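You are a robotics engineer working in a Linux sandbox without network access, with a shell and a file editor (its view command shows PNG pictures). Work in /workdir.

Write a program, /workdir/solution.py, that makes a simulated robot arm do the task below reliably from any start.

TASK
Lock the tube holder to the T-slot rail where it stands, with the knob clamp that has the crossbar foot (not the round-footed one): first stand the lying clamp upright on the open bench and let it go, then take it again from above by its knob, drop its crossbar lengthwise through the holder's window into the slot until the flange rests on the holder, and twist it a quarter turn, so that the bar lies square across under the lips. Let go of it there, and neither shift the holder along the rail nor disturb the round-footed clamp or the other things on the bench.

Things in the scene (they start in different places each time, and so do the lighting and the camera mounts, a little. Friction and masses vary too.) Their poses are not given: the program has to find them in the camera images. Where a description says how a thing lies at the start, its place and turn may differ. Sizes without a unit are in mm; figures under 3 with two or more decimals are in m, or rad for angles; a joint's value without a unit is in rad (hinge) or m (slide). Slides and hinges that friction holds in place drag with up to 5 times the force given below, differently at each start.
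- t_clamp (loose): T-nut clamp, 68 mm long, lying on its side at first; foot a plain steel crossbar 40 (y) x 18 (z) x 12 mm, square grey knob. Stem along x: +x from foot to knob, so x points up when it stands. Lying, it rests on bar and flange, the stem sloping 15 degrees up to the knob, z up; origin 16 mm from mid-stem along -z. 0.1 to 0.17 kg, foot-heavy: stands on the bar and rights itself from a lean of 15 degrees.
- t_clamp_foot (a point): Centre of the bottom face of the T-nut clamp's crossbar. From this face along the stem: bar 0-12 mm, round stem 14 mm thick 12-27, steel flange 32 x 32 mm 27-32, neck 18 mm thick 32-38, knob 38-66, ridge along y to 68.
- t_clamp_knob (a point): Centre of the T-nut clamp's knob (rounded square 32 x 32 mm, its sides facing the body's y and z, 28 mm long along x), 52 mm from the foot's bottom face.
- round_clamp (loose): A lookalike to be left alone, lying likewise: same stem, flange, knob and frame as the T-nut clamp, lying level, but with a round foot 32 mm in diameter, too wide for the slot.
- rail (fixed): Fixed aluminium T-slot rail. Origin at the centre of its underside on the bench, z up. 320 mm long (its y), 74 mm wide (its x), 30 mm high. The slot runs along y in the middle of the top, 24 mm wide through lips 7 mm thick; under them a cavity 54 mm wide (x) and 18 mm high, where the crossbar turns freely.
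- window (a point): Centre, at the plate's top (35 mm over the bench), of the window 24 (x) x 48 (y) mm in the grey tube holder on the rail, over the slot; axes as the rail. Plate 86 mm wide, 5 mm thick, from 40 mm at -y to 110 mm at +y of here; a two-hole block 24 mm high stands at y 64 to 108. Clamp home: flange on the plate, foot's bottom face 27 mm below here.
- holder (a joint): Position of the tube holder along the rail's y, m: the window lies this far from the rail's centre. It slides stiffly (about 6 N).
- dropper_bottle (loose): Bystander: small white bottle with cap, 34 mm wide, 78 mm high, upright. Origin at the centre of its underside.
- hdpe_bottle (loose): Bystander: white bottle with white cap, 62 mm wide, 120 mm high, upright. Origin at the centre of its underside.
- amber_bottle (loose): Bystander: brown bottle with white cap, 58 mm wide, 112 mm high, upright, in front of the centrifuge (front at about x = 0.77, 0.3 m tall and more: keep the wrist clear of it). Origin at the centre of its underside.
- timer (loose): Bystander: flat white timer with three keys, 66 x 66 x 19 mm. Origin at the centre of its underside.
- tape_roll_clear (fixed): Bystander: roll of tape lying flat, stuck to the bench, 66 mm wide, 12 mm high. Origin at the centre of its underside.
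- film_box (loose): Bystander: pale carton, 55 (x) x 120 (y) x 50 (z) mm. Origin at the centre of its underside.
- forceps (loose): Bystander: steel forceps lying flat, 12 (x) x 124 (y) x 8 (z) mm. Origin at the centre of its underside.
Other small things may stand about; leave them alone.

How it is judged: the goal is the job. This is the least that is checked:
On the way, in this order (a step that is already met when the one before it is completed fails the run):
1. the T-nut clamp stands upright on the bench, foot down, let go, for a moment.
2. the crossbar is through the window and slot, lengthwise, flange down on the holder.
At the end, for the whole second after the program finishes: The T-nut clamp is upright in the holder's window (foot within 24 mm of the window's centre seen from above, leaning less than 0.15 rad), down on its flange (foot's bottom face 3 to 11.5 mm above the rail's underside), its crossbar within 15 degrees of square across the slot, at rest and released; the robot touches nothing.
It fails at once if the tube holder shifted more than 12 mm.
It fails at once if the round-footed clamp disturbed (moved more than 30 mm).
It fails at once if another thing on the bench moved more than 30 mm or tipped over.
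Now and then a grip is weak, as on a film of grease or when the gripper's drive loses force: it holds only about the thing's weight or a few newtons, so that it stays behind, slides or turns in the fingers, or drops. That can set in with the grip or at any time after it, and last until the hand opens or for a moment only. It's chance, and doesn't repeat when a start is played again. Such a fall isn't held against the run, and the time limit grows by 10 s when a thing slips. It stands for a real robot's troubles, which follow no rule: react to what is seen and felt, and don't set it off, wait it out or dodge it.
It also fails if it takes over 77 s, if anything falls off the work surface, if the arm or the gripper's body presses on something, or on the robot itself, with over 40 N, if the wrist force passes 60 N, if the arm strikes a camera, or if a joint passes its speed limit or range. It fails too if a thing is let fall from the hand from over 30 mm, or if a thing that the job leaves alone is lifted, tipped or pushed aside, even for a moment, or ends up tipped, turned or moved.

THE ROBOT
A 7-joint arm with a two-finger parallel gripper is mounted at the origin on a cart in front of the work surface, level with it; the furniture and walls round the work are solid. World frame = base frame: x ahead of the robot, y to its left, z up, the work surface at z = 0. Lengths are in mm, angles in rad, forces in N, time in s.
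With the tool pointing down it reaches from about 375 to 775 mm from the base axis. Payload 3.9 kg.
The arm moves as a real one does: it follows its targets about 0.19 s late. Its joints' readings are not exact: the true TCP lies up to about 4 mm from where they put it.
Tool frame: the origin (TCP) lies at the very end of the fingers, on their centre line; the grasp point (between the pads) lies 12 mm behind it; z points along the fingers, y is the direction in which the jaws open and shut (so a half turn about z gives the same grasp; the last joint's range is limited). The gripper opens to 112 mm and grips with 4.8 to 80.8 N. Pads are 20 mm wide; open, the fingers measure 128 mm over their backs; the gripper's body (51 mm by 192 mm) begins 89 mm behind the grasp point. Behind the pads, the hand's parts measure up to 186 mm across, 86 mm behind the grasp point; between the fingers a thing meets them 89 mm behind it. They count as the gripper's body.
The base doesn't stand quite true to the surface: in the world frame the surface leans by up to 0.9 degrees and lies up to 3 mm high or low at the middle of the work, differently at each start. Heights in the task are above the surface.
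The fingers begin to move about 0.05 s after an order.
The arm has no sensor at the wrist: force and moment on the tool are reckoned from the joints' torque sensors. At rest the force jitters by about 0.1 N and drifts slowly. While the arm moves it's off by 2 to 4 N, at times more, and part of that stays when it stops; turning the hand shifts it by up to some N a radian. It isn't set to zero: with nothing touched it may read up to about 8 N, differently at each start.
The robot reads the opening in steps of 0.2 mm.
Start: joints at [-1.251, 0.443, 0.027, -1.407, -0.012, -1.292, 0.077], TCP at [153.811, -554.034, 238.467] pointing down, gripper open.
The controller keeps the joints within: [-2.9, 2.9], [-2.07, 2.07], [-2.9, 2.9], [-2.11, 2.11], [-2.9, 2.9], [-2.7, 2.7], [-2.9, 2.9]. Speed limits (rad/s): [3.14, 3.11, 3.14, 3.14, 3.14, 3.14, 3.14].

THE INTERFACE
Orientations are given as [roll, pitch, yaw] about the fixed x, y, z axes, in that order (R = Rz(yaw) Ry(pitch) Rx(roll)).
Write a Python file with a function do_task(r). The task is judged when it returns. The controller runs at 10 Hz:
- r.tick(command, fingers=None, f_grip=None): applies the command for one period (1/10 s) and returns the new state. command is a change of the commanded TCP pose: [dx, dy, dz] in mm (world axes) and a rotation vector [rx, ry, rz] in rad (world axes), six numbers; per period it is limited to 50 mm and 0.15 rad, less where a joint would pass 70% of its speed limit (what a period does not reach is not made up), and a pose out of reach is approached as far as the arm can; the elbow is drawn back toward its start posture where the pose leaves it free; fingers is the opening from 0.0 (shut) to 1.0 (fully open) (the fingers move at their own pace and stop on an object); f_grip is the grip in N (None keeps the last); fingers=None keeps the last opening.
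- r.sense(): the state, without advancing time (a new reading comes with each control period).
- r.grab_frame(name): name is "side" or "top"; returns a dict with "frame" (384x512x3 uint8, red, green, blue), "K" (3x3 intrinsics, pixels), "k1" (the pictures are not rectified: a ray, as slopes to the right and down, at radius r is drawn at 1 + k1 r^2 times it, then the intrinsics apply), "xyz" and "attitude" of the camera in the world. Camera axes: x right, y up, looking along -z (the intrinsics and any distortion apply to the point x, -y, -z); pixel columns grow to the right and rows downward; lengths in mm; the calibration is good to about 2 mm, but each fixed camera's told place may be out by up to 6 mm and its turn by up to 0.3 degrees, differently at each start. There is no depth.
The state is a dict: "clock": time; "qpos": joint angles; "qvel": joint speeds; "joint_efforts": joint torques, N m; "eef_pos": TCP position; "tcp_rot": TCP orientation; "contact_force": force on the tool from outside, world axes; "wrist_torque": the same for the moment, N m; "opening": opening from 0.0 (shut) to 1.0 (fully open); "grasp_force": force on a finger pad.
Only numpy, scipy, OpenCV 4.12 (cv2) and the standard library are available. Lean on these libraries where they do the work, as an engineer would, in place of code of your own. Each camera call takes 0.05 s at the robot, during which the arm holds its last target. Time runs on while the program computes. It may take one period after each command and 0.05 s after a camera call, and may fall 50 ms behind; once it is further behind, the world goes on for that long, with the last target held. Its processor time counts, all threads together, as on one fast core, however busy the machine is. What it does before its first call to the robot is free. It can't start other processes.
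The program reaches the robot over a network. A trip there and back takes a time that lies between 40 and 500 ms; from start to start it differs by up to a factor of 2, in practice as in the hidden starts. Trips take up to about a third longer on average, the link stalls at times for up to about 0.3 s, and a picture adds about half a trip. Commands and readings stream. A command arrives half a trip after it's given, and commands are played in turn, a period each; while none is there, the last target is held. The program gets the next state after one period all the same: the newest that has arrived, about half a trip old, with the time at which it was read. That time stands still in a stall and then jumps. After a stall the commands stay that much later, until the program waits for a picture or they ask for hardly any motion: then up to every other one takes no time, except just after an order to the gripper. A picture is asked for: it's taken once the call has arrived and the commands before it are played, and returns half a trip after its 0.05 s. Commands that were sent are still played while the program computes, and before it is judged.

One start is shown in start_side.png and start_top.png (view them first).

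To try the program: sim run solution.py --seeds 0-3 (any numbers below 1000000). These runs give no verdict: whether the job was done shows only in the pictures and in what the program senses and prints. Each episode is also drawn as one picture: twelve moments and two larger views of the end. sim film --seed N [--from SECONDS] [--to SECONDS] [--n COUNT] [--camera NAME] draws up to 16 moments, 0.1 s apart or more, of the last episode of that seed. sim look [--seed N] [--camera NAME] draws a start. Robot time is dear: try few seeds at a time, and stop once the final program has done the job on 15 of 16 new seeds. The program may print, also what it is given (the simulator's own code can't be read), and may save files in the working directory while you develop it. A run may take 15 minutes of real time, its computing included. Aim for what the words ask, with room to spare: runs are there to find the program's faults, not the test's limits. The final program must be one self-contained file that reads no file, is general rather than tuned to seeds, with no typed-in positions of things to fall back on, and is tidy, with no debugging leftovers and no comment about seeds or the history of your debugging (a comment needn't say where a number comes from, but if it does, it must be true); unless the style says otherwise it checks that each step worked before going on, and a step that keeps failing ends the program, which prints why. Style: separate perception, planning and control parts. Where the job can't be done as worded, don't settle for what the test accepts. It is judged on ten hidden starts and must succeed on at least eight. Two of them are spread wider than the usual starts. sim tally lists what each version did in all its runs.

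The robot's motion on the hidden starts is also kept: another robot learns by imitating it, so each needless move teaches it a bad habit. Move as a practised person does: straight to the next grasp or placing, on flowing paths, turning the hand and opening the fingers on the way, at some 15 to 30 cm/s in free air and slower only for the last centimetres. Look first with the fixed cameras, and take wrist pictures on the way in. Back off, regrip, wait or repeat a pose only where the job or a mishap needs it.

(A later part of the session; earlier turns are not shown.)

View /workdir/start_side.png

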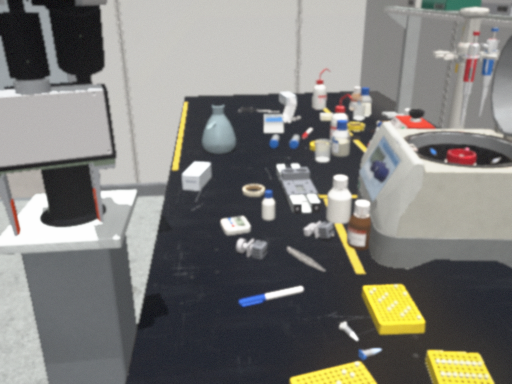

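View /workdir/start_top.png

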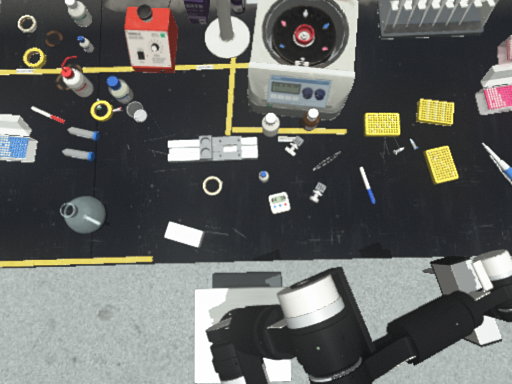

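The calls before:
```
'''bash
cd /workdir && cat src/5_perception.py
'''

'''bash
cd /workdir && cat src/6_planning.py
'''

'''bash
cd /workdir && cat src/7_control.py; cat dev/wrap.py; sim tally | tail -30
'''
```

```text
class Perception:
    """What is known of the scene, kept up to date from the pictures."""

    def __init__(self, robot):
        self.robot, self.calibration = robot, None
        views = self.take_views()
        calibration = self.calibration
        self.fixture = find_fixture(views, calibration)
        self.window_spot = calibration.add_spot(views, self.fixture, 0 * Z)
        self.recalibrate(views, hand_views=views[1:])
        self.clamp_spot, self.other_spot = (
            calibration.add_spot(views, fit, CLAMP_MIDDLE * Z)
            for fit in find_clamps(views, calibration, self.fixture))
        self.recalibrate(views)
        self.first_views = views
        self.map_obstacles()
        self.backdrops = [
            cv2.inpaint(np.uint8(view.grey + 0.5),
                        cv2.dilate(view.silhouette(T_CLAMP, self.lying_clamp()), disc(3)),
                        2, cv2.INPAINT_NS).astype(np.float32) for view in views]

    def window(self):
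        return self.calibration.spot_pose(self.window_spot)

    def lying_clamp(self):
        return self.calibration.spot_pose(self.clamp_spot)

    def map_obstacles(self):
        for view in self.first_views:
            view.camera = self.calibration.camera(view.name)
        known = [(ROUND_CLAMP, self.calibration.spot_pose(self.other_spot)),
                 (self.fixture.shape, self.window())]
        self.obstacles = Obstacles(self.first_views, self.calibration,
                                   (T_CLAMP, self.lying_clamp()), known)

    def take_views(self):
        shots = {name: (self.robot.grab_frame(name), self.robot.sense()) for name in CAMERAS}
        if self.calibration is None:
            self.calibration = Calibration({name: shot for name, (shot, _) in shots.items()})
        return [View(name, shot["frame"], self.calibration.camera(name),
                     np.asarray(state["qpos"]), state["opening"] * FULL_OPENING)
                for name, (shot, state) in shots.items()]

    def recalibrate(self, views, hand_views=()):
        for view in hand_views:
            self.calibration.sight_hand(view)
        self.calibration.solve()
        for view in views:
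            view.camera = self.calibration.camera(view.name)

    def look(self):
        """Take both pictures, recalibrate on the hand and mask the robot out of them."""
        views = self.take_views()
        self.recalibrate(views, hand_views=views)
        for view, backdrop in zip(views, self.backdrops):
            tool = self.calibration.tool(view.q)
            view.hide_arm(tool[:3, 3])
            view.hidden |= cv2.dilate(view.silhouette(hand_shape(view.opening), tool), disc(1))
            view.backdrop = backdrop * np.median((view.grey[::4, ::4] + 1) / (backdrop[::4, ::4] + 1))
        return views

    def held_clamp(self, views, held):
        """The clamp's pose in the tool frame, where it may have slid or turned from `held`."""
        tool = self.calibration.tool(views[-1].q)
        pads = shift(-10 * Z)
        changes = [view.changes() for view in views]

        def model(values):
            across, out, pitch = values
            slip = shift([across, 0, out]) @ pads @ turn(Y, pitch) @ np.linalg.inv(pads)
            return T_CLAMP, tool @ slip @ held

        def refine(start):
            return fit_shape(views, model, start, [1.5, 1.5, 0.05], [1.5, 2.5, 0.05], rounds=(2, 3))

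        def support(values):
            return overlap(views, changes, *model(values))

        fit = refine([0.0, 0.0, 0.0])
        if empty_share(views, changes, fit.pose) > 0.01 or np.any(np.abs(fit.values) > [4, 4, 0.12]):
            slips = product([-7, 0, 7], [-8, 0, 8, 16], np.radians(np.arange(-90, 91, 15)))
            slipped = refine(refine(max(slips, key=support)).values)
            if support(slipped.values) > support(fit.values) and slipped.misfits.sum() < fit.misfits.sum():
                fit = slipped
        return np.linalg.inv(tool) @ fit.pose

    def standing_clamp(self, views, expected):
        """The pose of the clamp, if it stands on the bench about where it is expected."""
        changes = [view.changes() for view in views]
        fit = fit_shape(views, lambda v: (T_CLAMP, self.calibration.on_bench(v[:2], v[2])),
                        [*expected[:2, 3], heading(expected)], [1.5, 1.5, 0.06], [2, 2, 0.02])
        if empty_share(views, changes, fit.pose) > 0.15 or overlap(views, changes, T_CLAMP, fit.pose) < 30:
            raise StepFailed("the clamp does not stand where it was put")
        return fit.pose


class DroppedClampSearch:
    """Finds the clamp in whichever way, and on whatever, it has come to rest.

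    What has changed must show in the `earlier` views too, taken with the arm elsewhere,
    which tells the clamp from the arm's shadows.
    """

    GREYS = np.array([70.0, 90, 115, 150, 195])
    SUPPORTS = np.array([0, 12, 19, RAIL_TOP, PLATE_TOP, 50, 59])  # bench, tape, timer, ..., block
    SPAN = 90.0

    def __init__(self, perception, earlier, views):
        self.perception, self.calibration, self.views = perception, perception.calibration, views
        self.odds = [np.minimum(view.evidence(self.GREYS),
                                np.where(before.changes() < -0.6, 0, 9)[..., None], dtype=np.float32)
                     for before, view in zip(earlier, views)]

    def find(self, last, sunk_yaw):
        """The clamp's pose near its `last` one; `sunk_yaw` is its turn should it be in the slot."""
        centre = self.blob(moved(last, CLAMP_MIDDLE * Z))
        steps = np.arange(-self.SPAN / 2, self.SPAN / 2, 2.0)
        xy = centre + np.dstack(np.meshgrid(steps, steps)).reshape(-1, 2)
        window = self.perception.window()
        across, along = ((xy - window[:2, 3]) @ window[:2, :2]).T
        on_rail = (np.abs(across) < 37) & (np.abs(along + self.perception.fixture.values[3]) < 160)
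        on_plate = on_rail & (along > -40) & (along < 110)
        lowest = np.where(on_plate, PLATE_TOP, RAIL_TOP * on_rail)
        highest = cv2.dilate(self.perception.obstacles.heights, disc(4))[BenchGrid.cells(xy)] + 3
        rests = np.vstack([np.insert(xy[(lowest <= z) & (z <= highest)], 2, z, axis=1)
                           for z in self.SUPPORTS])
        slot = np.c_[xy, lowest][on_rail & (np.abs(across) < 5)]
        sunk = np.c_[slot[:, :2], np.maximum(slot[:, 2] - FLANGE_UNDERSIDE, 5)]

        any_turn = np.radians(np.arange(0, 360, 20))
        kept_turn = heading(last) + np.radians(np.arange(-30, 31, 15))
        ways = [(T_CLAMP, LYING, any_turn, rests), (T_CLAMP, ON_BAR_END, any_turn, rests),
                (T_CLAMP, UPRIGHT, kept_turn, rests),
                (T_CLAMP, UPRIGHT, kept_turn + QUARTER, rests[rests[:, 2] == 0]),
                (CLAMP_HEAD, UPRIGHT, [sunk_yaw], sunk)]
        ways += [(CLAMP_HEAD, posture, heading(window) + np.array([-QUARTER, QUARTER]), slot)
                 for posture in BAR_IN_SLOT]
        fits = [self.refine(shape, posture, self.match(shape, posture, yaws, places))
                for shape, posture, yaws, places in ways if len(places)]
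        # An upright clamp's own shadow lends false support to the leaning postures.
        best = max(fits, key=lambda fit: self.support(fit) * (1.2 if lean(fit.pose) < 0.2 else 1))
        if self.support(best) < 10:
            raise GiveUp("the clamp is not to be seen any more")
        if lean(best.pose) < 0.2:
            return best.pose

        # It may lean on something: let it take any attitude if that fits clearly better.
        def model(values):
            attitude = shift(CLAMP_MIDDLE * Z) @ spin(values[3:]) @ shift(-CLAMP_MIDDLE * Z)
            return best.shape, shift(values[:3]) @ best.pose @ attitude

        free = fit_shape(self.views, model, np.zeros(6), [1.5] * 3 + [0.06] * 3, [8] * 3 + [0.3] * 3)
        return free.pose if self.support(free) > 1.1 * self.support(best) else best.pose

    def blob(self, near):
        """Where on the bench both views show a new thing of the clamp's size."""
        images = [odds.max(2) for odds in self.odds]
        images = [cv2.GaussianBlur(image, (0, 0), 3.5) - cv2.GaussianBlur(image.clip(0), (0, 0), 12)
                  for image in images]
        seen = np.array([[view.sample(image, BenchGrid.points(self.calibration, level))
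                          for view, image in zip(self.views, images)] for level in range(15, 90, 10)])
        scores = (seen.min(1) + seen.mean(1)).max(0) - np.linalg.norm(BenchGrid.XY - near[:2], axis=2) / 200
        return BenchGrid.XY.reshape(-1, 2)[scores.argmax()]

    def template(self, view, shape, pose):
        """The shape's coverage of a patch, by grey level."""
        patch = Patch(view, shape, pose, margin=2)
        nearest = np.abs(patch.expected[1:, None] - self.GREYS).argmin(1)
        return patch, patch.coverage(shape, pose)[..., 1:] @ np.eye(len(self.GREYS), dtype="f")[nearest]

    def support(self, fit):
        templates = [self.template(view, fit.shape, fit.pose) for view in self.views]
        return sum((odds[patch.area] * shares).sum() for odds, (patch, shares) in zip(self.odds, templates))

    def match(self, shape, posture, yaws, places):
        """The best (x, y, height, yaw) among the places (x, y, height) and turns."""
        middle = places.mean(0)
        points = np.c_[places[:, :2], self.calibration.bench_height(places[:, :2]) + places[:, 2]]
        scores = np.zeros((len(yaws), len(places)))
        for view, odds in zip(self.views, self.odds):
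            shifts = view.camera.project(points + 30 * Z) - view.camera.project(points.mean(0) + 30 * Z)
            reach = int(np.abs(shifts).max()) + 2
            padded = np.pad(odds, [(reach, reach), (reach, reach), (0, 0)])
            for row, yaw in zip(scores, yaws):
                patch, shares = self.template(view, shape, self.resting([*middle, yaw]) @ posture)
                around = tuple(slice(span.start, span.stop + 2 * reach) for span in patch.area)
                sums = sum(cv2.matchTemplate(padded[around][..., i], shares[..., i], cv2.TM_CCORR)
                           for i in range(len(self.GREYS)))
                row += ndimage.map_coordinates(sums, (shifts + reach).T[::-1], order=1)
        turn_index, place_index = np.unravel_index(scores.argmax(), scores.shape)
        return [*places[place_index], yaws[turn_index]]

    def resting(self, values):
        return self.calibration.on_bench(values[:2], values[3]) @ shift(values[2] * Z)

    def refine(self, shape, posture, start):
        return fit_shape(self.views, lambda values: (shape, self.resting(values) @ posture), start,
                         [1.5, 1.5, 1.5, 0.06], [2, 2, 0.2, 0.01 if shape is CLAMP_HEAD else 0.2])


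def empty_share(views, changes, pose):
    """Share of the pixels well inside the clamp's outline that still show the bench."""
    inside = np.concatenate([change[cv2.erode(view.silhouette(T_CLAMP, pose), disc(1)) > view.hidden]
                             for view, change in zip(views, changes)])
    return (inside < -0.8).sum() / max(len(inside), 1)


def overlap(views, changes, shape, pose):
    """How much of what has changed in the views the shape covers, less what has not."""
    return sum(change[view.silhouette(shape, pose) > 0].sum() for view, change in zip(views, changes))
```

```text
# =============================================================================
# Planning
# =============================================================================

PERIOD = 0.1
TOP_SPEED, TOP_TURN_RATE, TOP_JOINT_RATE = 320.0, 1.35, 1.7
WIDE_OPENING, NARROW_OPENING = 62.0, 46.0
ROOM, TIGHT, LEAST_ROOM = 25.0, 14.0, 4.0
BENCH_HOVER, WINDOW_HOVER = 12.0, 22.0
NEAREST_STAND = 445.0   # nearer the base, the elbow cannot fold enough for a grasp from above
# Bent further than this, the wrist could fold the gripper's body into the forearm.
USABLE_RANGE = np.minimum(JOINT_LIMITS, [np.inf] * 5 + [2.2, np.inf])


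def hand_points(opening):
    """Points on the outside of fingers, gripper body and wrist, in the tool frame."""
    pad, ring = opening / 2, np.arange(8) * np.pi / 4
    half = [*product([-10, 0, 10], [KNOB_WIDTH / 2, pad + 9], [0, -15, -32]),
            *product([-16, 16], [pad + 12], [-52, -70]),
            *product([-20, 0, 20], [pad + 3, pad + 20, pad + 37], [-91]),
            *product([-25.5, 0, 25.5], np.linspace(8, 96, 7), [-101]),
            *product([-25.5, 25.5], np.linspace(10, 96, 5), [-128, -155, -183, -211])]
    wrist = [(radius * np.cos(a), radius * np.sin(a), z)
             for z, radius in [(-255, 30), (-300, 40), (-351, 50)] for a in ring]
    return np.vstack([half, np.multiply(half, [1, -1, 1]), wrist])


def grasp_pose(along, swing, quarters, depth):
    """Tool pose in the clamp's frame.

    The hand is swung off the stem by `swing` about the jaws' axis, which crosses the stem
    `along` from the foot and is turned by `quarters` from the crossbar; the fingertips
    reach `depth` past that axis.
    """
    return (shift(along * Z) @ turn(Z, quarters * QUARTER) @ turn(Y, swing) @ turn(X, np.pi)
            @ shift(depth * Z))


# From above, with the jaws across the crossbar. The first grasp centres the clamp along the
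# bar and this one across it, so that its place in the hand is known both ways.
KNOB_GRASPS = np.array([grasp_pose(43, 0.0, quarters, 0) for quarters in (1, 3)])


def bar_angle(clamp, window):
    """Turn of the crossbar from the slot's direction, within a quarter turn either way."""
    return wrap(heading(clamp) - heading(window), np.pi)


def move_time(start, end):
    """Duration of one smooth move, whose peak speed is 1.5 times its mean."""
    distance = np.linalg.norm((end - start)[..., :3, 3], axis=-1)
    cosine = ((start[..., :3, :3] * end[..., :3, :3]).sum((-1, -2)) - 1) / 2
    angle = np.arccos(np.clip(cosine, -1, 1))
    return np.maximum(1.5 * np.maximum(distance / TOP_SPEED, angle / TOP_TURN_RATE),
                      0.15 + np.maximum(0.08 * distance ** 0.5, angle ** 0.5))


def trajectory(waypoints, least_times=0.0):
    """One pose a period along smooth moves that overlap, so that the corners are rounded."""
    waypoints = np.array(waypoints)
    durations = np.maximum(move_time(waypoints[:-1], waypoints[1:]), least_times)
    overlaps = 0.6 * np.minimum(durations[:-1], durations[1:])
    starts = np.r_[0, np.cumsum(durations[:-1] - overlaps)]
    times = PERIOD * np.arange(1, np.ceil((starts + durations).max() / PERIOD) + 1)
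    poses = np.tile(waypoints[0], (len(times), 1, 1))
    for before, after, start, duration in zip(waypoints, waypoints[1:], starts, durations):
        phase = np.clip((times - start) / duration, 0, 1)[:, None]
        done = phase ** 2 * (3 - 2 * phase)
        poses[:, :3, :3] = spin(done * rotation_between(before, after))[:, :3, :3] @ poses[:, :3, :3]
        poses[:, :3, 3] += done * (after - before)[:3, 3]
    return poses


def follow(q, goals, rest, steps=10):
    """Postures (steps + 1, n, 7) through which the arm's controller would take q to the goals."""
    postures = [np.broadcast_to(q, (len(goals), 7))]
    drawn_back = 0.08 * np.array([0, 1, 1, 1, 1, 1, 0])
    for remaining in range(steps, 0, -1):
        frames = arm_frames(postures[-1])
        tool = frames[:, 7]
        axes = np.einsum("njab,jb->nja", frames[:, :7, :3, :3], JOINT_AXES)
        levers = (tool[:, None, :3, 3] - frames[:, :7, :3, 3]) / 1000
        transposed = np.concatenate([np.cross(axes, levers), axes], axis=2)
        jacobian = np.swapaxes(transposed, 1, 2)
        wanted = np.c_[(goals - tool)[:, :3, 3] / 1000, rotation_between(tool, goals)] / remaining
        drift = (drawn_back * (rest - postures[-1]))[..., None]
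        change = drift + transposed @ np.linalg.solve(jacobian @ transposed + 1e-5 * np.eye(6),
                                                      wanted[..., None] - jacobian @ drift)
        postures.append(postures[-1] + change[..., 0])
    return np.array(postures)


def strain(postures):
    """Cost, in seconds, of each run of postures: its travel, and nearing a limit or full stretch."""
    margin = np.minimum((USABLE_RANGE - np.abs(postures)).min(2), -postures[..., 3] - 0.25).min(0)
    steps = np.abs(np.diff(postures, axis=0))
    return (0.15 * steps.sum((0, 2)) + 2 * steps.max((0, 2))
            + 60 * np.clip(0.25 - margin, 0, None) ** 2 + np.where(margin < 0.015, np.inf, 0))


def crowding(room):
    """Cost, in seconds, of passing so close to things."""
    return 12 * np.clip(1 - room / ROOM, 0, None) ** 2 + np.where(room < LEAST_ROOM, np.inf, 0)


@dataclass
class Transfer:
    """Taking the clamp from where it rests and putting it down on the open bench."""
    grasp: np.ndarray       # tool pose in the clamp's frame
    opening: float
    room: float             # round the hand as it grasps
    goal: np.ndarray        # the clamp's pose afterwards
    cost: float


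class Planner:
    def __init__(self, perception, rest):
        self.perception, self.calibration, self.rest = perception, perception.calibration, rest

    def room(self, tools, opening):
        return self.perception.obstacles.distance(moved(tools, hand_points(opening))).min(-1)

    def height(self, points):
        return points[..., 2] - self.calibration.bench_height(points[..., :2])

    def reach(self, q, goals):
        """Cost of moving on to each goal, with the forearm clear of things, and the postures there."""
        postures = follow(q, goals, self.rest)
        frames = arm_frames(postures[-1])
        skin = unit(np.array([d for d in product([-1.0, 0, 1], repeat=3) if any(d)]))
        points = np.concatenate([moved(frames[:, joint], centre + radius * skin)
                                 for joint, start, end, radius in LIMBS[2:]
                                 for centre in np.linspace(start, end, 4)], axis=1)
        room = np.minimum(self.perception.obstacles.distance(points), self.height(points)).min(1)
        return strain(postures) + crowding(room - 10), postures[-1]

    @staticmethod
    def awkwardness(tools):
        """Rough cost of tool poses, from the distance between shoulder and wrist."""
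        span = np.linalg.norm(moved(tools, -WRIST_TO_TCP * Z) - JOINT_PLACES[1] * Z, axis=-1)
        excess = np.clip(np.abs(span - 635) - 130, 0, None)
        return (excess / 50) ** 2 + np.where(excess > 72, np.inf, 0)

    def grasps(self, clamp, swings):
        """The roomiest grasp at each swing and turn of the jaws: (cost, pose, opening, room)."""
        styles = [(48, 4, WIDE_OPENING, 0.0), (48, 0, WIDE_OPENING, 0.7), (48, 4, NARROW_OPENING, 1.5),
                  (48, -1, NARROW_OPENING, 2.0), (38, 2, NARROW_OPENING, 2.3),
                  (55, 2, NARROW_OPENING, 2.3)]
        found = []
        for swing, sign, quarters in product(swings, (1, -1), range(4)):
            tool = clamp @ grasp_pose(48, sign * swing, quarters, 0)
            if tool[2, 2] > -0.45 or abs(tool[2, 1]) > 0.7:
                continue
            options = []
            for along, depth, opening, penalty in styles:
                grasp = grasp_pose(along, sign * swing, quarters, depth)
                room = self.room(clamp @ grasp, opening)
                lowest = self.height(moved(clamp @ grasp, hand_points(opening))).min()
                cost = penalty + crowding(room) + self.awkwardness(clamp @ grasp)
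                options.append((cost + max(0.0, 8 - lowest) ** 2, grasp, opening, room))
            found.append(min(options, key=lambda option: option[0]))
        return [option for option in found if option[0] < 30]

    def open_spots(self, clamp):
        """Free places on the bench, in sight and on the way to the window, with their costs."""
        obstacles, window = self.perception.obstacles, self.perception.window()
        places = BenchGrid.points(self.calibration, 0.0)[::3, ::3].reshape(-1, 3)
        radii = np.linalg.norm(places[:, :2], axis=1)
        places = places[(radii > NEAREST_STAND + 20) & (radii < 700) & (places[:, 0] > 380)]
        around = moved(turn(Z, np.arange(8) * np.pi / 4), 25 * X)
        room = obstacles.distance(places[:, None] + around).min(1)
        sight = unit(self.calibration.camera("side").place - places)[:, None]
        line = (places + 20 * Z)[:, None] + sight * np.arange(-60, 280, 10)[:, None]
        blocked = obstacles.distance(line).min(1) < 10
        costs = (np.linalg.norm(places - clamp[:3, 3], axis=1) / 400
                 + np.linalg.norm(places - window[:3, 3], axis=1) / 300
                 + 1.5 * blocked + crowding(room - 15))
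        chosen = []
        for index in np.argsort(costs)[:150]:
            apart = np.linalg.norm(places[chosen] - places[index], axis=1) > 40
            if np.isfinite(costs[index]) and apart.all() and len(chosen) < 12:
                chosen.append(index)
        return places[chosen, :2], costs[chosen]

    def transfer(self, q, clamp):
        """Stand the clamp up if a grasp for that has room; else lay it where there is more."""
        standing = self.best_transfer(q, clamp, UPRIGHT,
                                      self.grasps(clamp, np.radians([0, 20, 30, 40, 50, 60, 70, 77, 83])))
        if standing and standing.room >= 10:
            return standing
        lying = self.best_transfer(q, clamp, LYING,
                                   self.grasps(clamp, np.radians([60, 75, 90, 105, 120, 135])))
        if standing and not (lying and lying.cost + 2 < standing.cost):
            return standing
        if not lying:
            raise GiveUp("no grasp on the clamp is within reach and clear of the other things")
        return lying

    def is_free(self, q, tool):
        """Whether the hand can go to the pose, and open there."""
        lowest = self.height(moved(tool, hand_points(WIDE_OPENING))).min()
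        return (lowest > 2 and self.room(tool, WIDE_OPENING) > 8
                and np.isfinite(self.reach(q, tool[None])[0][0]))

    def new_goal(self, q, held):
        """Where to stand the clamp as it is now held or, failing that, where to lay it."""
        for posture in (UPRIGHT, LYING, LYING @ turn(Z, np.pi)):
            plan = self.best_transfer(q, self.calibration.tool(q) @ held, posture,
                                      [(0.0, np.linalg.inv(held), KNOB_WIDTH, ROOM)])
            if plan:
                return plan.goal
        raise GiveUp("the clamp cannot be put down as it is held")

    def best_transfer(self, q, clamp, posture, grasps):
        places, place_costs = self.open_spots(clamp)
        yaws = np.arange(16) * np.pi / 8
        goals = self.calibration.on_bench(places.repeat(len(yaws), 0), np.tile(yaws, len(places)))
        goals = goals @ posture
        if posture is UPRIGHT:
            following = goals @ KNOB_GRASPS[0]
            next_costs = 0.5 * np.abs(bar_angle(goals, self.perception.window()))
        else:
            following = goals @ np.linalg.inv(posture) @ LYING @ grasp_pose(48, -0.7, 0, 4)
            next_costs = self.awkwardness(following)
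        goal_costs = (place_costs.repeat(len(yaws)) + next_costs
                      + crowding(self.room(following, WIDE_OPENING)))
        to_camera = unit(self.calibration.camera("side").place - goals[:, :3, 3])

        options = []
        for cost, grasp, opening, room in grasps:
            tools = goals @ grasp
            tilt = np.arccos(np.clip(-tools[:, 2, 2], -1, 1))
            in_the_way = -(tools[:, :3, 2] * to_camera).sum(1) > 0.88
            costs = (cost + goal_costs + move_time(clamp @ grasp, tools) + self.awkwardness(tools)
                     + 2 * (tilt - 0.65) ** 2 + 1.0 * in_the_way + np.where(tilt > 1.48, np.inf, 0))
            likely = np.argsort(costs)[:40]
            costs = costs[likely] + crowding(self.room(tools[likely], WIDE_OPENING) - 10)
            options += [Transfer(grasp, opening, room, goals[likely[i]], costs[i])
                        for i in np.argsort(costs)[:10] if np.isfinite(costs[i])]
        if not options:
            return None
        to_grasp, postures = self.reach(q, np.array([clamp @ each.grasp for each in options]))
        to_goal, postures = self.reach(postures, np.array([each.goal @ each.grasp for each in options]))
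        if posture is UPRIGHT:
            stood = np.array([each.goal for each in options])
            to_goal += np.min([self.reach(postures, stood @ grasp)[0] for grasp in KNOB_GRASPS], axis=0)
        for option, extra in zip(options, to_grasp + to_goal):
            option.cost += extra
        best = min(options, key=lambda option: option.cost)
        return best if np.isfinite(best.cost) else None

    def knob_grasp(self, q, clamp):
        """The grasp on the standing clamp that leaves the wrist free to insert and twist it."""
        costs, postures = self.reach(q, clamp @ KNOB_GRASPS)
        costs += [self.entry(posture, grasp)[0] for posture, grasp in zip(postures, KNOB_GRASPS)]
        if not np.isfinite(costs.min()):
            raise GiveUp("the arm cannot take the clamp to the window and twist it")
        return KNOB_GRASPS[costs.argmin()]

    def entry(self, q, grasp):
        """Cost, and the turn from the rail (none or a half) at which the bar enters the window."""
        entries = np.array([0, np.pi])
        seated = self.perception.window() @ shift(-FLANGE_UNDERSIDE * Z) @ turn(Z, entries)
        postures = follow(q, shift(40 * Z) @ seated @ grasp, self.rest)
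        costs = strain(postures) + [self.twist(*each, grasp)[0] for each in zip(postures[-1], seated)]
        return costs.min(), entries[costs.argmin()]

    def twist(self, q, seated, grasp):
        """Cost, and the angle that takes the seated clamp's bar square across the slot."""
        angles = np.array([-QUARTER, QUARTER]) - bar_angle(seated, self.perception.window())
        sweep = seated @ turn(Z, np.linspace(0, angles, 7)) @ grasp
        costs = (strain(follow(q, sweep[-1], self.rest, steps=5)) + np.abs(angles)
                 + crowding(np.maximum(self.room(sweep, KNOB_WIDTH), LEAST_ROOM)).mean(0))
        return costs.min(), angles[costs.argmin()]

    def route(self, start, end, opening, rise, drop, held=None):
        """Waypoints up, over and down to `end`, as low as the things in between allow."""
        def rooms(tools):
            """Room round the hand and round its load, which hangs down should the grip weaken."""
            if held is None:
                return self.room(tools, opening)[None]
            hanging = tools[:, None, :3, 3] + np.array([15 * X, -15 * X, 15 * Y, -15 * Y]) - 40 * Z
            load = np.concatenate([moved(tools @ held, T_CLAMP.corners), hanging], axis=1)
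            return np.array([self.room(tools, opening), self.perception.obstacles.distance(load).min(1)])

        ends = np.array([start, end])
        room_at_ends, options = rooms(ends), []
        for level in [0, *range(70, 260, 15)]:
            up, down = max(rise, level - start[2, 3]), max(drop, level - end[2, 3])
            waypoints = [shift(lift * Z) @ pose for lift, pose in [(up, start), (down, end)] if lift > 0]
            path = trajectory([start, *waypoints, end])
            # Only close to its ends may the path be as cramped as they are.
            from_ends = np.linalg.norm(path[:, None, :2, 3] - ends[:, :2, 3], axis=2)
            wanted = np.minimum((room_at_ends[:, None] - 3 + 0.3 * from_ends).min(2), ROOM - 5)
            room = rooms(path)
            shortfall = max((wanted - room).max(), 0)
            if room[0].min() >= min(LEAST_ROOM, room_at_ends[0, 0]):
                options.append((shortfall + level / 50, [*waypoints, end]))
                if not shortfall:
                    break
        if not options:
            raise GiveUp("there is no free path for the hand")
        return min(options, key=lambda option: option[0])[1]

    def lookout(self, tool, place):
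        """A tool pose from which the arm hides the place from neither camera."""
        bearing = np.arctan2(place[1], place[0]) + 0.5
        yaw = bearing + np.clip(wrap(heading(tool @ turn(X, np.pi)) - bearing), -1.2, 1.2)
        return shift(moved(turn(Z, bearing), [490, 0, 180])) @ turn(Z, yaw) @ turn(X, np.pi)


class WindowSearch:
    """Odds on how far the window lies, across and along the rail, from where it was seen."""

    OFFSETS = 0.5 * np.dstack(np.mgrid[-24:25, -24:25])
    PLAY, BAR_CORNER = np.array([3.0, 4.0]), np.array([9.0, 20.0])

    def __init__(self):
        self.odds = (1 + ((self.OFFSETS / [3.0, 4.5]) ** 2).sum(2)) ** -3
        self.aim = np.zeros(2)

    def missed(self, contact):
        """Choose a new aim, after the bar met the rim at about `contact` from its centre."""
        error = self.aim - self.OFFSETS
        overhang = np.sign(error) * (np.abs(error) > self.PLAY)
        surprise = (((contact - overhang * self.BAR_CORNER) / 16) ** 2).sum(2)
        self.odds *= np.where(overhang.any(2), 1, 0.01) * (1 + surprise / 4) ** -3
        chances = ndimage.uniform_filter(self.odds, (7, 9))
        self.aim = self.OFFSETS.reshape(-1, 2)[chances.argmax()]
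```

```text
# =============================================================================
# Control
# =============================================================================

# The arm is stiff and follows late: the light grip lets the clamp slide in the fingers
# before an early contact can overload the wrist.
LIGHT_GRIP, CARRY_GRIP, ENTRY_GRIP = 10.0, 17.0, 20.0
CREEP_SPEED = 7.0
TOUCH_FORCE, BUMP_FORCE = 5.5, 25.0
TORQUE_ORIGIN = -240 * Z    # in the tool frame: the point about which the moment is read


@dataclass
class Touch:
    q: np.ndarray
    force: np.ndarray
    torque: np.ndarray      # N mm


class Arm:
    """Streams poses to the robot. Except in `step`, poses are true ones, not as read."""

    def __init__(self, robot, calibration):
        self.robot, self.calibration = robot, calibration
        self.state = robot.sense()
        self.rest = self.q
        self.commanded = tool_pose(self.q)
        self.unloaded = self.wrench()
        self.holding = False

    @property
    def q(self):
        return np.asarray(self.state["qpos"])

    @property
    def opening(self):
        return self.state["opening"] * FULL_OPENING

    def wrench(self):
        return np.r_[self.state["contact_force"], np.multiply(self.state["wrist_torque"], 1000)]

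    def reading_error(self, q):
        """The transform from a true tool pose near posture q to the pose as read."""
        return tool_pose(q) @ np.linalg.inv(self.calibration.tool(q))

    def tool(self):
        return self.calibration.tool(self.q)

    def target(self):
        return np.linalg.inv(self.reading_error(self.q)) @ self.commanded

    def step(self, pose=None, opening=None, grip=None):
        """Command a pose, as read, for one period."""
        pose = self.commanded if pose is None else pose
        change = np.r_[(pose - self.commanded)[:3, 3], rotation_between(self.commanded, pose)]
        fingers = None if opening is None else opening / FULL_OPENING
        self.state, self.commanded = self.robot.tick(change, fingers=fingers, f_grip=grip), pose
        if self.holding and self.opening < KNOB_WIDTH - 6:
            self.holding = False
            raise StepFailed("the clamp slipped out of the fingers")

    def path_through(self, waypoints):
        q, poses, least_times = self.q, [self.commanded], []
        for waypoint in waypoints:
            steps = int(min(10, 4 * move_time(poses[-1], waypoint) + 1))
            postures = follow(q, waypoint[None], self.rest, steps)[:, 0]
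            q = postures[-1]
            poses.append(self.reading_error(q) @ waypoint)
            least_times.append(1.5 * steps * np.abs(np.diff(postures, axis=0)).max() / TOP_JOINT_RATE)
        return trajectory(poses, np.array(least_times))

    def move(self, waypoints, opening=None, grip=None):
        """Flow through the waypoints; on a bump, go back a little and fail."""
        path = self.path_through(waypoints)
        limit = np.linalg.norm(self.wrench()[:3]) + BUMP_FORCE
        self.step(path[0], opening, grip)
        for i, pose in enumerate(path[1:]):
            self.step(pose)
            if grip != LIGHT_GRIP and np.linalg.norm(self.wrench()[:3]) > limit:
                for earlier in path[max(i - 6, 0):i + 1][::-1]:
                    self.step(earlier)
                raise StepFailed("the hand bumped into something")

    def settle(self):
        """Wait for the arm to catch up. If it stays off, a command was cut short: returns False."""
        for _ in range(15):
            self.step()
            read = tool_pose(self.q)
            if (np.linalg.norm((read - self.commanded)[:3, 3]) < 2
                    and np.linalg.norm(rotation_between(read, self.commanded)) < 0.03):
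                return True
        self.commanded = read
        return False

    def lower(self, nearly, further, grip):
        """Move to the pose `nearly`, then creep further down; returns the touch, if any."""
        before = self.wrench()
        self.move([nearly], grip=LIGHT_GRIP)
        wrenches, clock, travelled = [before, self.wrench()], None, 0.0
        while travelled < further:
            stride = CREEP_SPEED * PERIOD * (self.state["clock"] != clock)  # not on stale readings
            clock = self.state["clock"]
            self.step(shift(-stride * Z) @ self.commanded, grip=None if travelled else grip)
            travelled += stride
            recent = np.median(wrenches[-5:], axis=0)
            self.unloaded = recent if recent[2] < before[2] + TOUCH_FORCE else before
            if self.wrench()[2] > self.unloaded[2] + TOUCH_FORCE:
                return self.stop_pressing()
            wrenches.append(self.wrench())
        return None

    def stop_pressing(self):
        """Take the commanded height back to where the hand has been stopped."""
        loads = [self.wrench() - self.unloaded]
        for _ in range(2):
            self.step(shift((self.state["eef_pos"][2] + 0.4 - self.commanded[2, 3]) * Z) @ self.commanded)
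            loads.append(self.wrench() - self.unloaded)
        load = max(loads[:2], key=lambda each: each[2])
        return Touch(self.q, load[:3], load[3:])

    def turn_in_place(self, goal):
        """Turn the hand, giving way in height so that the flange only brushes the holder.

        Returns whether the turn was completed without jamming.
        """
        path, lift = self.path_through([goal]), 0.0
        for i in range(len(path) + 10):
            if i >= len(path) and np.linalg.norm(rotation_between(self.tool(), goal)) < 0.1:
                return True
            *sideways, press = (self.wrench() - self.unloaded)[:3]
            if (np.hypot(*sideways) > 18 or self.state["grasp_force"] > 2.5 * LIGHT_GRIP
                    or self.opening > KNOB_WIDTH + 3):
                return False
            lift = np.clip(lift + 0.03 * (press - np.clip(press, -TOUCH_FORCE, TOUCH_FORCE)), -2, 3)
            self.step(shift(lift * Z) @ path[min(i, len(path) - 1)], grip=None if i else LIGHT_GRIP)
        return False

    def close(self):
        self.step(opening=0.0, grip=CARRY_GRIP)

    def confirm_grasp(self):
        """Wait for the fingers to stop, and check that they have stopped on the knob."""
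        self.state = self.robot.sense()
        for _ in range(10):
            on_knob = abs(self.opening - KNOB_WIDTH) < 3
            if self.opening < KNOB_WIDTH - 6 or (on_knob and self.state["grasp_force"] > 0.3):
                break
            self.step()
        if not on_knob:
            raise StepFailed(f"the fingers closed to {self.opening:.0f} mm, not on the knob")
        self.holding = True

    def release(self, opening=WIDE_OPENING):
        self.holding = False
        self.step(opening=opening, grip=CARRY_GRIP)
        for _ in range(15):
            if self.opening > KNOB_WIDTH + 3:
                return
            self.step()
        raise GiveUp("the fingers do not open")


class Job:
    """The steps of the task. `clamp` is the clamp's pose at rest, `held` its pose in the hand."""

    ATTEMPTS, ENTRY_ATTEMPTS, TRANSFERS = 4, 6, 3

    def __init__(self, robot):
        self.perception = Perception(robot)
        self.calibration = self.perception.calibration
        self.arm = Arm(robot, self.calibration)
        self.planner = Planner(self.perception, self.arm.rest)
        self.clamp, self.held = self.perception.lying_clamp(), None
        self.untouched = True   # the clamp lies as it did at the start
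        self.has_stood = False  # it has stood on the bench by itself
        self.entered = False    # its crossbar has gone into the window

    def run(self):
        for attempt in range(self.ATTEMPTS):
            try:
                if attempt:
                    self.recover()
                if self.is_locked():
                    return
                if not self.entered:
                    self.stand_up()
                self.take_by_knob()
                seated = self.entered or self.insert()
                self.twist()
                if not seated:
                    raise StepFailed("the flange was not felt to come down on the holder")
                return
            except StepFailed as failure:
                print(f"Checking again: {failure}.")
        raise GiveUp(f"a step failed in each of {self.ATTEMPTS} attempts")

    def is_locked(self):
        return self.entered and abs(bar_angle(self.clamp, self.perception.window())) > QUARTER - 0.12

    def travel(self, end, rise, drop, opening=KNOB_WIDTH):
        waypoints = self.planner.route(self.arm.target(), end, opening, rise, drop, self.held)
        self.arm.move(waypoints, opening if self.held is None else None)
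        if not self.arm.settle():
            self.arm.move([end])
            if not self.arm.settle():
                raise StepFailed("the hand does not reach its goal")

    def rise_to_clear(self):
        """How far the empty hand must go up for its fingertips to pass over the clamp."""
        top = moved(self.clamp, T_CLAMP.corners)[:, 2].max()
        return max(0.0, top + 8 - self.arm.target()[2, 3])

    def tool_for(self, clamp, height=0.0):
        """The tool pose that puts the held clamp `height` above the given pose."""
        return shift(height * Z) @ clamp @ np.linalg.inv(self.held)

    def review_clamp(self):
        """Look; while the clamp lies as at the start, the better calibration places it better."""
        if self.untouched:
            self.perception.look()
            self.clamp = self.perception.lying_clamp()

    def grasp(self):
        """Close on the knob, and work out how the jaws have centred and squared the clamp."""
        self.arm.close()
        self.review_clamp()
        self.untouched = False
        self.arm.confirm_grasp()
        held = np.linalg.inv(self.arm.tool()) @ self.clamp
        face = held[:3, np.abs(held[1, :2]).argmax()]
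        knob = moved(held, KNOB_CENTRE * Z)
        squaring = spin(np.cross(face * np.sign(face[1]), Y))
        self.held = shift(knob * [1, 0, 1]) @ squaring @ shift(-knob) @ held

    def let_go(self, opening=WIDE_OPENING):
        self.arm.release(opening)
        if self.held is not None:
            self.clamp, self.held = self.arm.tool() @ self.held, None

    def stand_up(self):
        for _ in range(self.TRANSFERS):
            foot, upright = self.clamp[:3, 3], lean(self.clamp) < 0.2
            self.has_stood |= upright and self.planner.height(foot) < 3
            if upright and self.has_stood and np.linalg.norm(foot[:2]) > NEAREST_STAND:
                return
            plan = self.planner.transfer(self.arm.q, self.clamp)
            self.pick_up(plan)
            self.set_down(plan.goal, rise=45)
        raise GiveUp("the clamp cannot be stood up")

    def pick_up(self, plan):
        if self.untouched and (plan.room < TIGHT or plan.opening < WIDE_OPENING):
            # Too little room for the cameras' first estimate: check on the hand on the way in.
            self.travel(shift(45 * Z) @ self.clamp @ plan.grasp, 0, 20, plan.opening)
            self.review_clamp()
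            self.arm.move([self.clamp @ plan.grasp])
            self.arm.settle()
        else:
            self.travel(self.clamp @ plan.grasp, self.rise_to_clear(), 60, plan.opening)
        self.grasp()

    def set_down(self, goal, rise):
        """Carry the clamp to the goal, see how it now sits in the fingers, and put it down."""
        arm, seen = self.arm, False
        for _ in range(4):
            if goal is None or not self.planner.is_free(arm.q, self.tool_for(goal)):
                goal = self.planner.new_goal(arm.q, self.held)
            elif seen and np.linalg.norm(rotation_between(arm.target() @ self.held, goal)) < 0.2:
                return self.touch_down(goal)
            self.travel(self.tool_for(goal, BENCH_HOVER), 10 if seen else rise, 10)
            self.held, seen = self.perception.held_clamp(self.perception.look(), self.held), True
        raise GiveUp("the clamp keeps turning in the fingers")

    def touch_down(self, goal):
        touch = self.arm.lower(self.tool_for(goal, 2.5), 9.5, LIGHT_GRIP)
        placed = self.arm.tool() @ self.held
        self.let_go()
        self.clamp = goal
        if lean(goal) < 0.2:
            self.clamp = self.calibration.on_bench(placed[:2, 3], heading(placed))
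            if touch is None:
                self.clamp = self.perception.standing_clamp(self.perception.look(), self.clamp)

    def take_by_knob(self):
        grasp = self.planner.knob_grasp(self.arm.q, self.clamp)
        self.travel(self.clamp @ grasp, self.rise_to_clear(), 40, WIDE_OPENING)
        self.grasp()

    def insert(self):
        """Lower the crossbar through window and slot; returns whether the flange was felt to land."""
        _, entry = self.planner.entry(self.arm.q, np.linalg.inv(self.held))
        search = WindowSearch()

        def over_window(height):
            aim = self.perception.window() @ shift([*search.aim, 0])
            return self.tool_for(aim @ turn(Z, entry), height)

        self.travel(over_window(WINDOW_HOVER), 45, 0)
        self.perception.look()
        for _ in range(self.ENTRY_ATTEMPTS):
            touch = self.arm.lower(over_window(3), 8.4, ENTRY_GRIP)
            if touch is None:
                self.entered = True
                return self.arm.lower(over_window(2 - FLANGE_UNDERSIDE), 10, LIGHT_GRIP) is not None
            print("The crossbar met the window's rim; moving away from it.")
            search.missed(self.contact_point(touch))
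            self.arm.move([shift(4 * Z) @ self.arm.target()])
        raise StepFailed("the crossbar does not go through the window")

    def contact_point(self, touch):
        """Where a touch bears on the foot: across and along the rail from the foot's centre."""
        tool = self.calibration.tool(touch.q)
        lever = moved(tool, self.held[:3, 3]) - moved(tool, TORQUE_ORIGIN)
        about_foot = touch.torque - np.cross(lever, touch.force)
        return (np.cross(Z, about_foot) / touch.force[2]) @ self.perception.window()[:3, :2]

    def twist(self):
        seated = self.arm.target() @ self.held
        _, angle = self.planner.twist(self.arm.q, seated, np.linalg.inv(self.held))
        if not self.arm.turn_in_place(self.tool_for(seated @ turn(Z, angle), 0.5)):
            self.entered = False
            self.arm.move([self.tool_for(seated)], grip=LIGHT_GRIP)
            raise StepFailed("the crossbar does not turn freely")
        self.let_go()
        self.arm.move([shift(50 * Z) @ self.arm.target()])
        self.arm.settle()
        if not self.is_locked():
            raise StepFailed("the crossbar is not square to the slot")

    def recover(self):
        """Get back to an empty hand and a clamp at rest whose pose is known."""
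        arm = self.arm
        arm.settle()
        self.untouched = False
        if arm.holding and not self.entered:
            return self.set_down(None, rise=35)
        self.let_go(max(NARROW_OPENING, arm.opening + 8))
        earlier = self.perception.look()
        self.travel(self.planner.lookout(arm.target(), self.clamp[:3, 3]), 45, 0, arm.opening)
        search = DroppedClampSearch(self.perception, earlier, self.perception.look())
        window = self.perception.window()
        self.clamp = search.find(self.clamp, heading(self.clamp if self.entered else window))
        across, along, over = moved(np.linalg.inv(window), self.clamp[:3, 3])
        in_slot = lean(self.clamp) < 0.2 and abs(across) < 9 and -33 < over < -20
        self.entered = in_slot and abs(along) < 20 and self.has_stood
        if in_slot:
            # Jaws closing over the slot's middle centre the bar, which frees it from the lips.
            self.clamp = shift(-across * window[:3, 0]) @ self.clamp


def do_task(r):
    try:
        Job(r).run()
        print("The clamp is locked in the holder's window.")
    except GiveUp as reason:
        print(f"Stopped: {reason}.")

# ---- development wrapper
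import pickle as _pk, os as _os, time as _time, traceback as _tb
np.set_printoptions(suppress=True,linewidth=200,precision=1)
_do=do_task
class _Rec:
    def __init__(s,r):s.r=r;s.f=None
    def w(s,*a):
        if s.f:_pk.dump(a,s.f);s.f.flush()
    def sense(s):return s.r.sense()
    def tick(s,c,fingers=None,f_grip=None):
        o=s.r.tick(c,fingers=fingers,f_grip=f_grip);s.w('tick',c,fingers,f_grip,o);return o
    def grab_frame(s,n):
        f=s.r.grab_frame(n)
        if s.f is None:
            nm='/workdir/runs/%.3f.pkl'%f['xyz'][0];s.f=open(nm,'wb');print(nm)
        s.w('pic',n,f,s.r.sense());return f
def _d(T):return np.r_[T[:3,3],np.degrees(Rotation.from_matrix(T[:3,:3]).as_rotvec())]
def do_task(r):
    R=_Rec(r);G={}
    def hook(cls,name,fmt=None):
        o=getattr(cls,name)
        def f(*a,**k):
            t0=r.sense()['clock'];R.w('mark',name);v=o(*a,**k)
            print('%5.1f-%5.1f'%(t0,r.sense()['clock']),name,fmt(v,*a) if fmt else '');return v
        setattr(cls,name,f)
    def lk(v,P):
        C=P.calibration;q=v[-1].q;E=tool_pose(q)@np.linalg.inv(C.tool(q))
        res=[(n[0],(px-C.camera(n).project(moved(C.tool(qq),C.HAND_MARK))).round(2).tolist()) for n,qq,px,sp in C.hand_sightings if any(qq is w.q for w in v)]
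        return 'clamp %s win %s %s'%((E@P.lying_clamp())[:3,3],(E@P.window())[:3,3],res)
    hook(Perception,'look',lk)
    hook(Perception,'held_clamp',lambda v,P,V,h:_d(v@np.linalg.inv(h)))
    hook(Perception,'standing_clamp',lambda v,P,V,e:(v-e)[:3,3])
    hook(Job,'twist',lambda v,J:'bar %.1f'%np.degrees(bar_angle(J.clamp,J.perception.window())))
    hook(DroppedClampSearch,'find',lambda v,*a:(moved(np.linalg.inv(a[0].perception.window()),v[:3,3]),'bar %.0f'%np.degrees(bar_angle(v,a[0].perception.window())),v[:3,3],round(np.degrees(lean(v))),v[2,:3]))
    hook(Planner,'transfer',lambda T,P,q,c:'clamp %s tilts %s op %d room %.0f cost %.1f goal %s lean %.1f'%(c[:3,3],np.degrees(np.arccos([-(c@T.grasp)[2,2],-(T.goal@T.grasp)[2,2]])),T.opening,T.room,T.cost,T.goal[:3,3],lean(T.goal)))
    hook(Arm,'lower',lambda v,A,n,*a:(v and 'after %.1f F %s'%(n[2,3]-A.calibration.tool(v.q)[2,3],v.force),'xy err %s'%(A.state['eef_pos']-A.commanded[:3,3])[:2]))
    hook(Job,'grasp',lambda v,J:'knob before %s F %.1f'%(moved(np.linalg.inv(J.calibration.tool(J.arm.q))@J.clamp,48*Z),J.arm.state['grasp_force']))
    hook(Job,'contact_point',lambda v,*a:v)
    #INJECT
    try:_do(R);R.grab_frame('top');R.grab_frame('side')
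    except Exception:print(_tb.format_exc())
versions 1-8: 32 runs
version 9, dev/fault.py: 1 runs, on seeds 0; peak wrist force 40 N, highest fall 0 mm, largest shift of a thing to be left alone 1 mm
version 10, dev/fault.py: 1 runs, on seeds 1; peak wrist force 19 N, highest fall 18 mm, largest shift of a thing to be left alone 0 mm
version 11, dev/fault.py: 1 runs, on seeds 2; peak wrist force 23 N, highest fall 32 mm, largest shift of a thing to be left alone 0 mm
version 12, dev/fault.py: 1 runs, on seeds 2; peak wrist force 61 N, highest fall 28 mm, largest shift of a thing to be left alone 0 mm
version 13, dev/fault.py: 1 runs, on seeds 3; peak wrist force 20 N, highest fall 19 mm, largest shift of a thing to be left alone 0 mm
version 14, dev/fault.py: 1 runs, on seeds 5; peak wrist force 18 N, highest fall 13 mm, largest shift of a thing to be left alone 0 mm
version 15, dev/fault.py: 1 runs, on seeds 4; peak wrist force 19 N, highest fall 0 mm, largest shift of a thing to be left alone 0 mm
version 16, dev/fault.py: 1 runs, on seeds 2; peak wrist force 32 N, highest fall 30 mm, largest shift of a thing to be left alone 0 mm
version 17, dev/fault.py: 1 runs, on seeds 10; peak wrist force 21 N, highest fall 12 mm, largest shift of a thing to be left alone 0 mm
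version 18, dev/fault.py: 1 runs, on seeds 11; peak wrist force 40 N, highest fall 0 mm, largest shift of a thing to be left alone 0 mm
version 19, dev/fault.py: 1 runs, on seeds 2; peak wrist force 22 N, highest fall 26 mm, largest shift of a thing to be left alone 0 mm
version 20, dev/try.py: 6 runs, on seeds 100-105; peak wrist force 20 N, highest fall 0 mm, largest shift of a thing to be left alone 0 mm
The program as it stands hasn't run.
```

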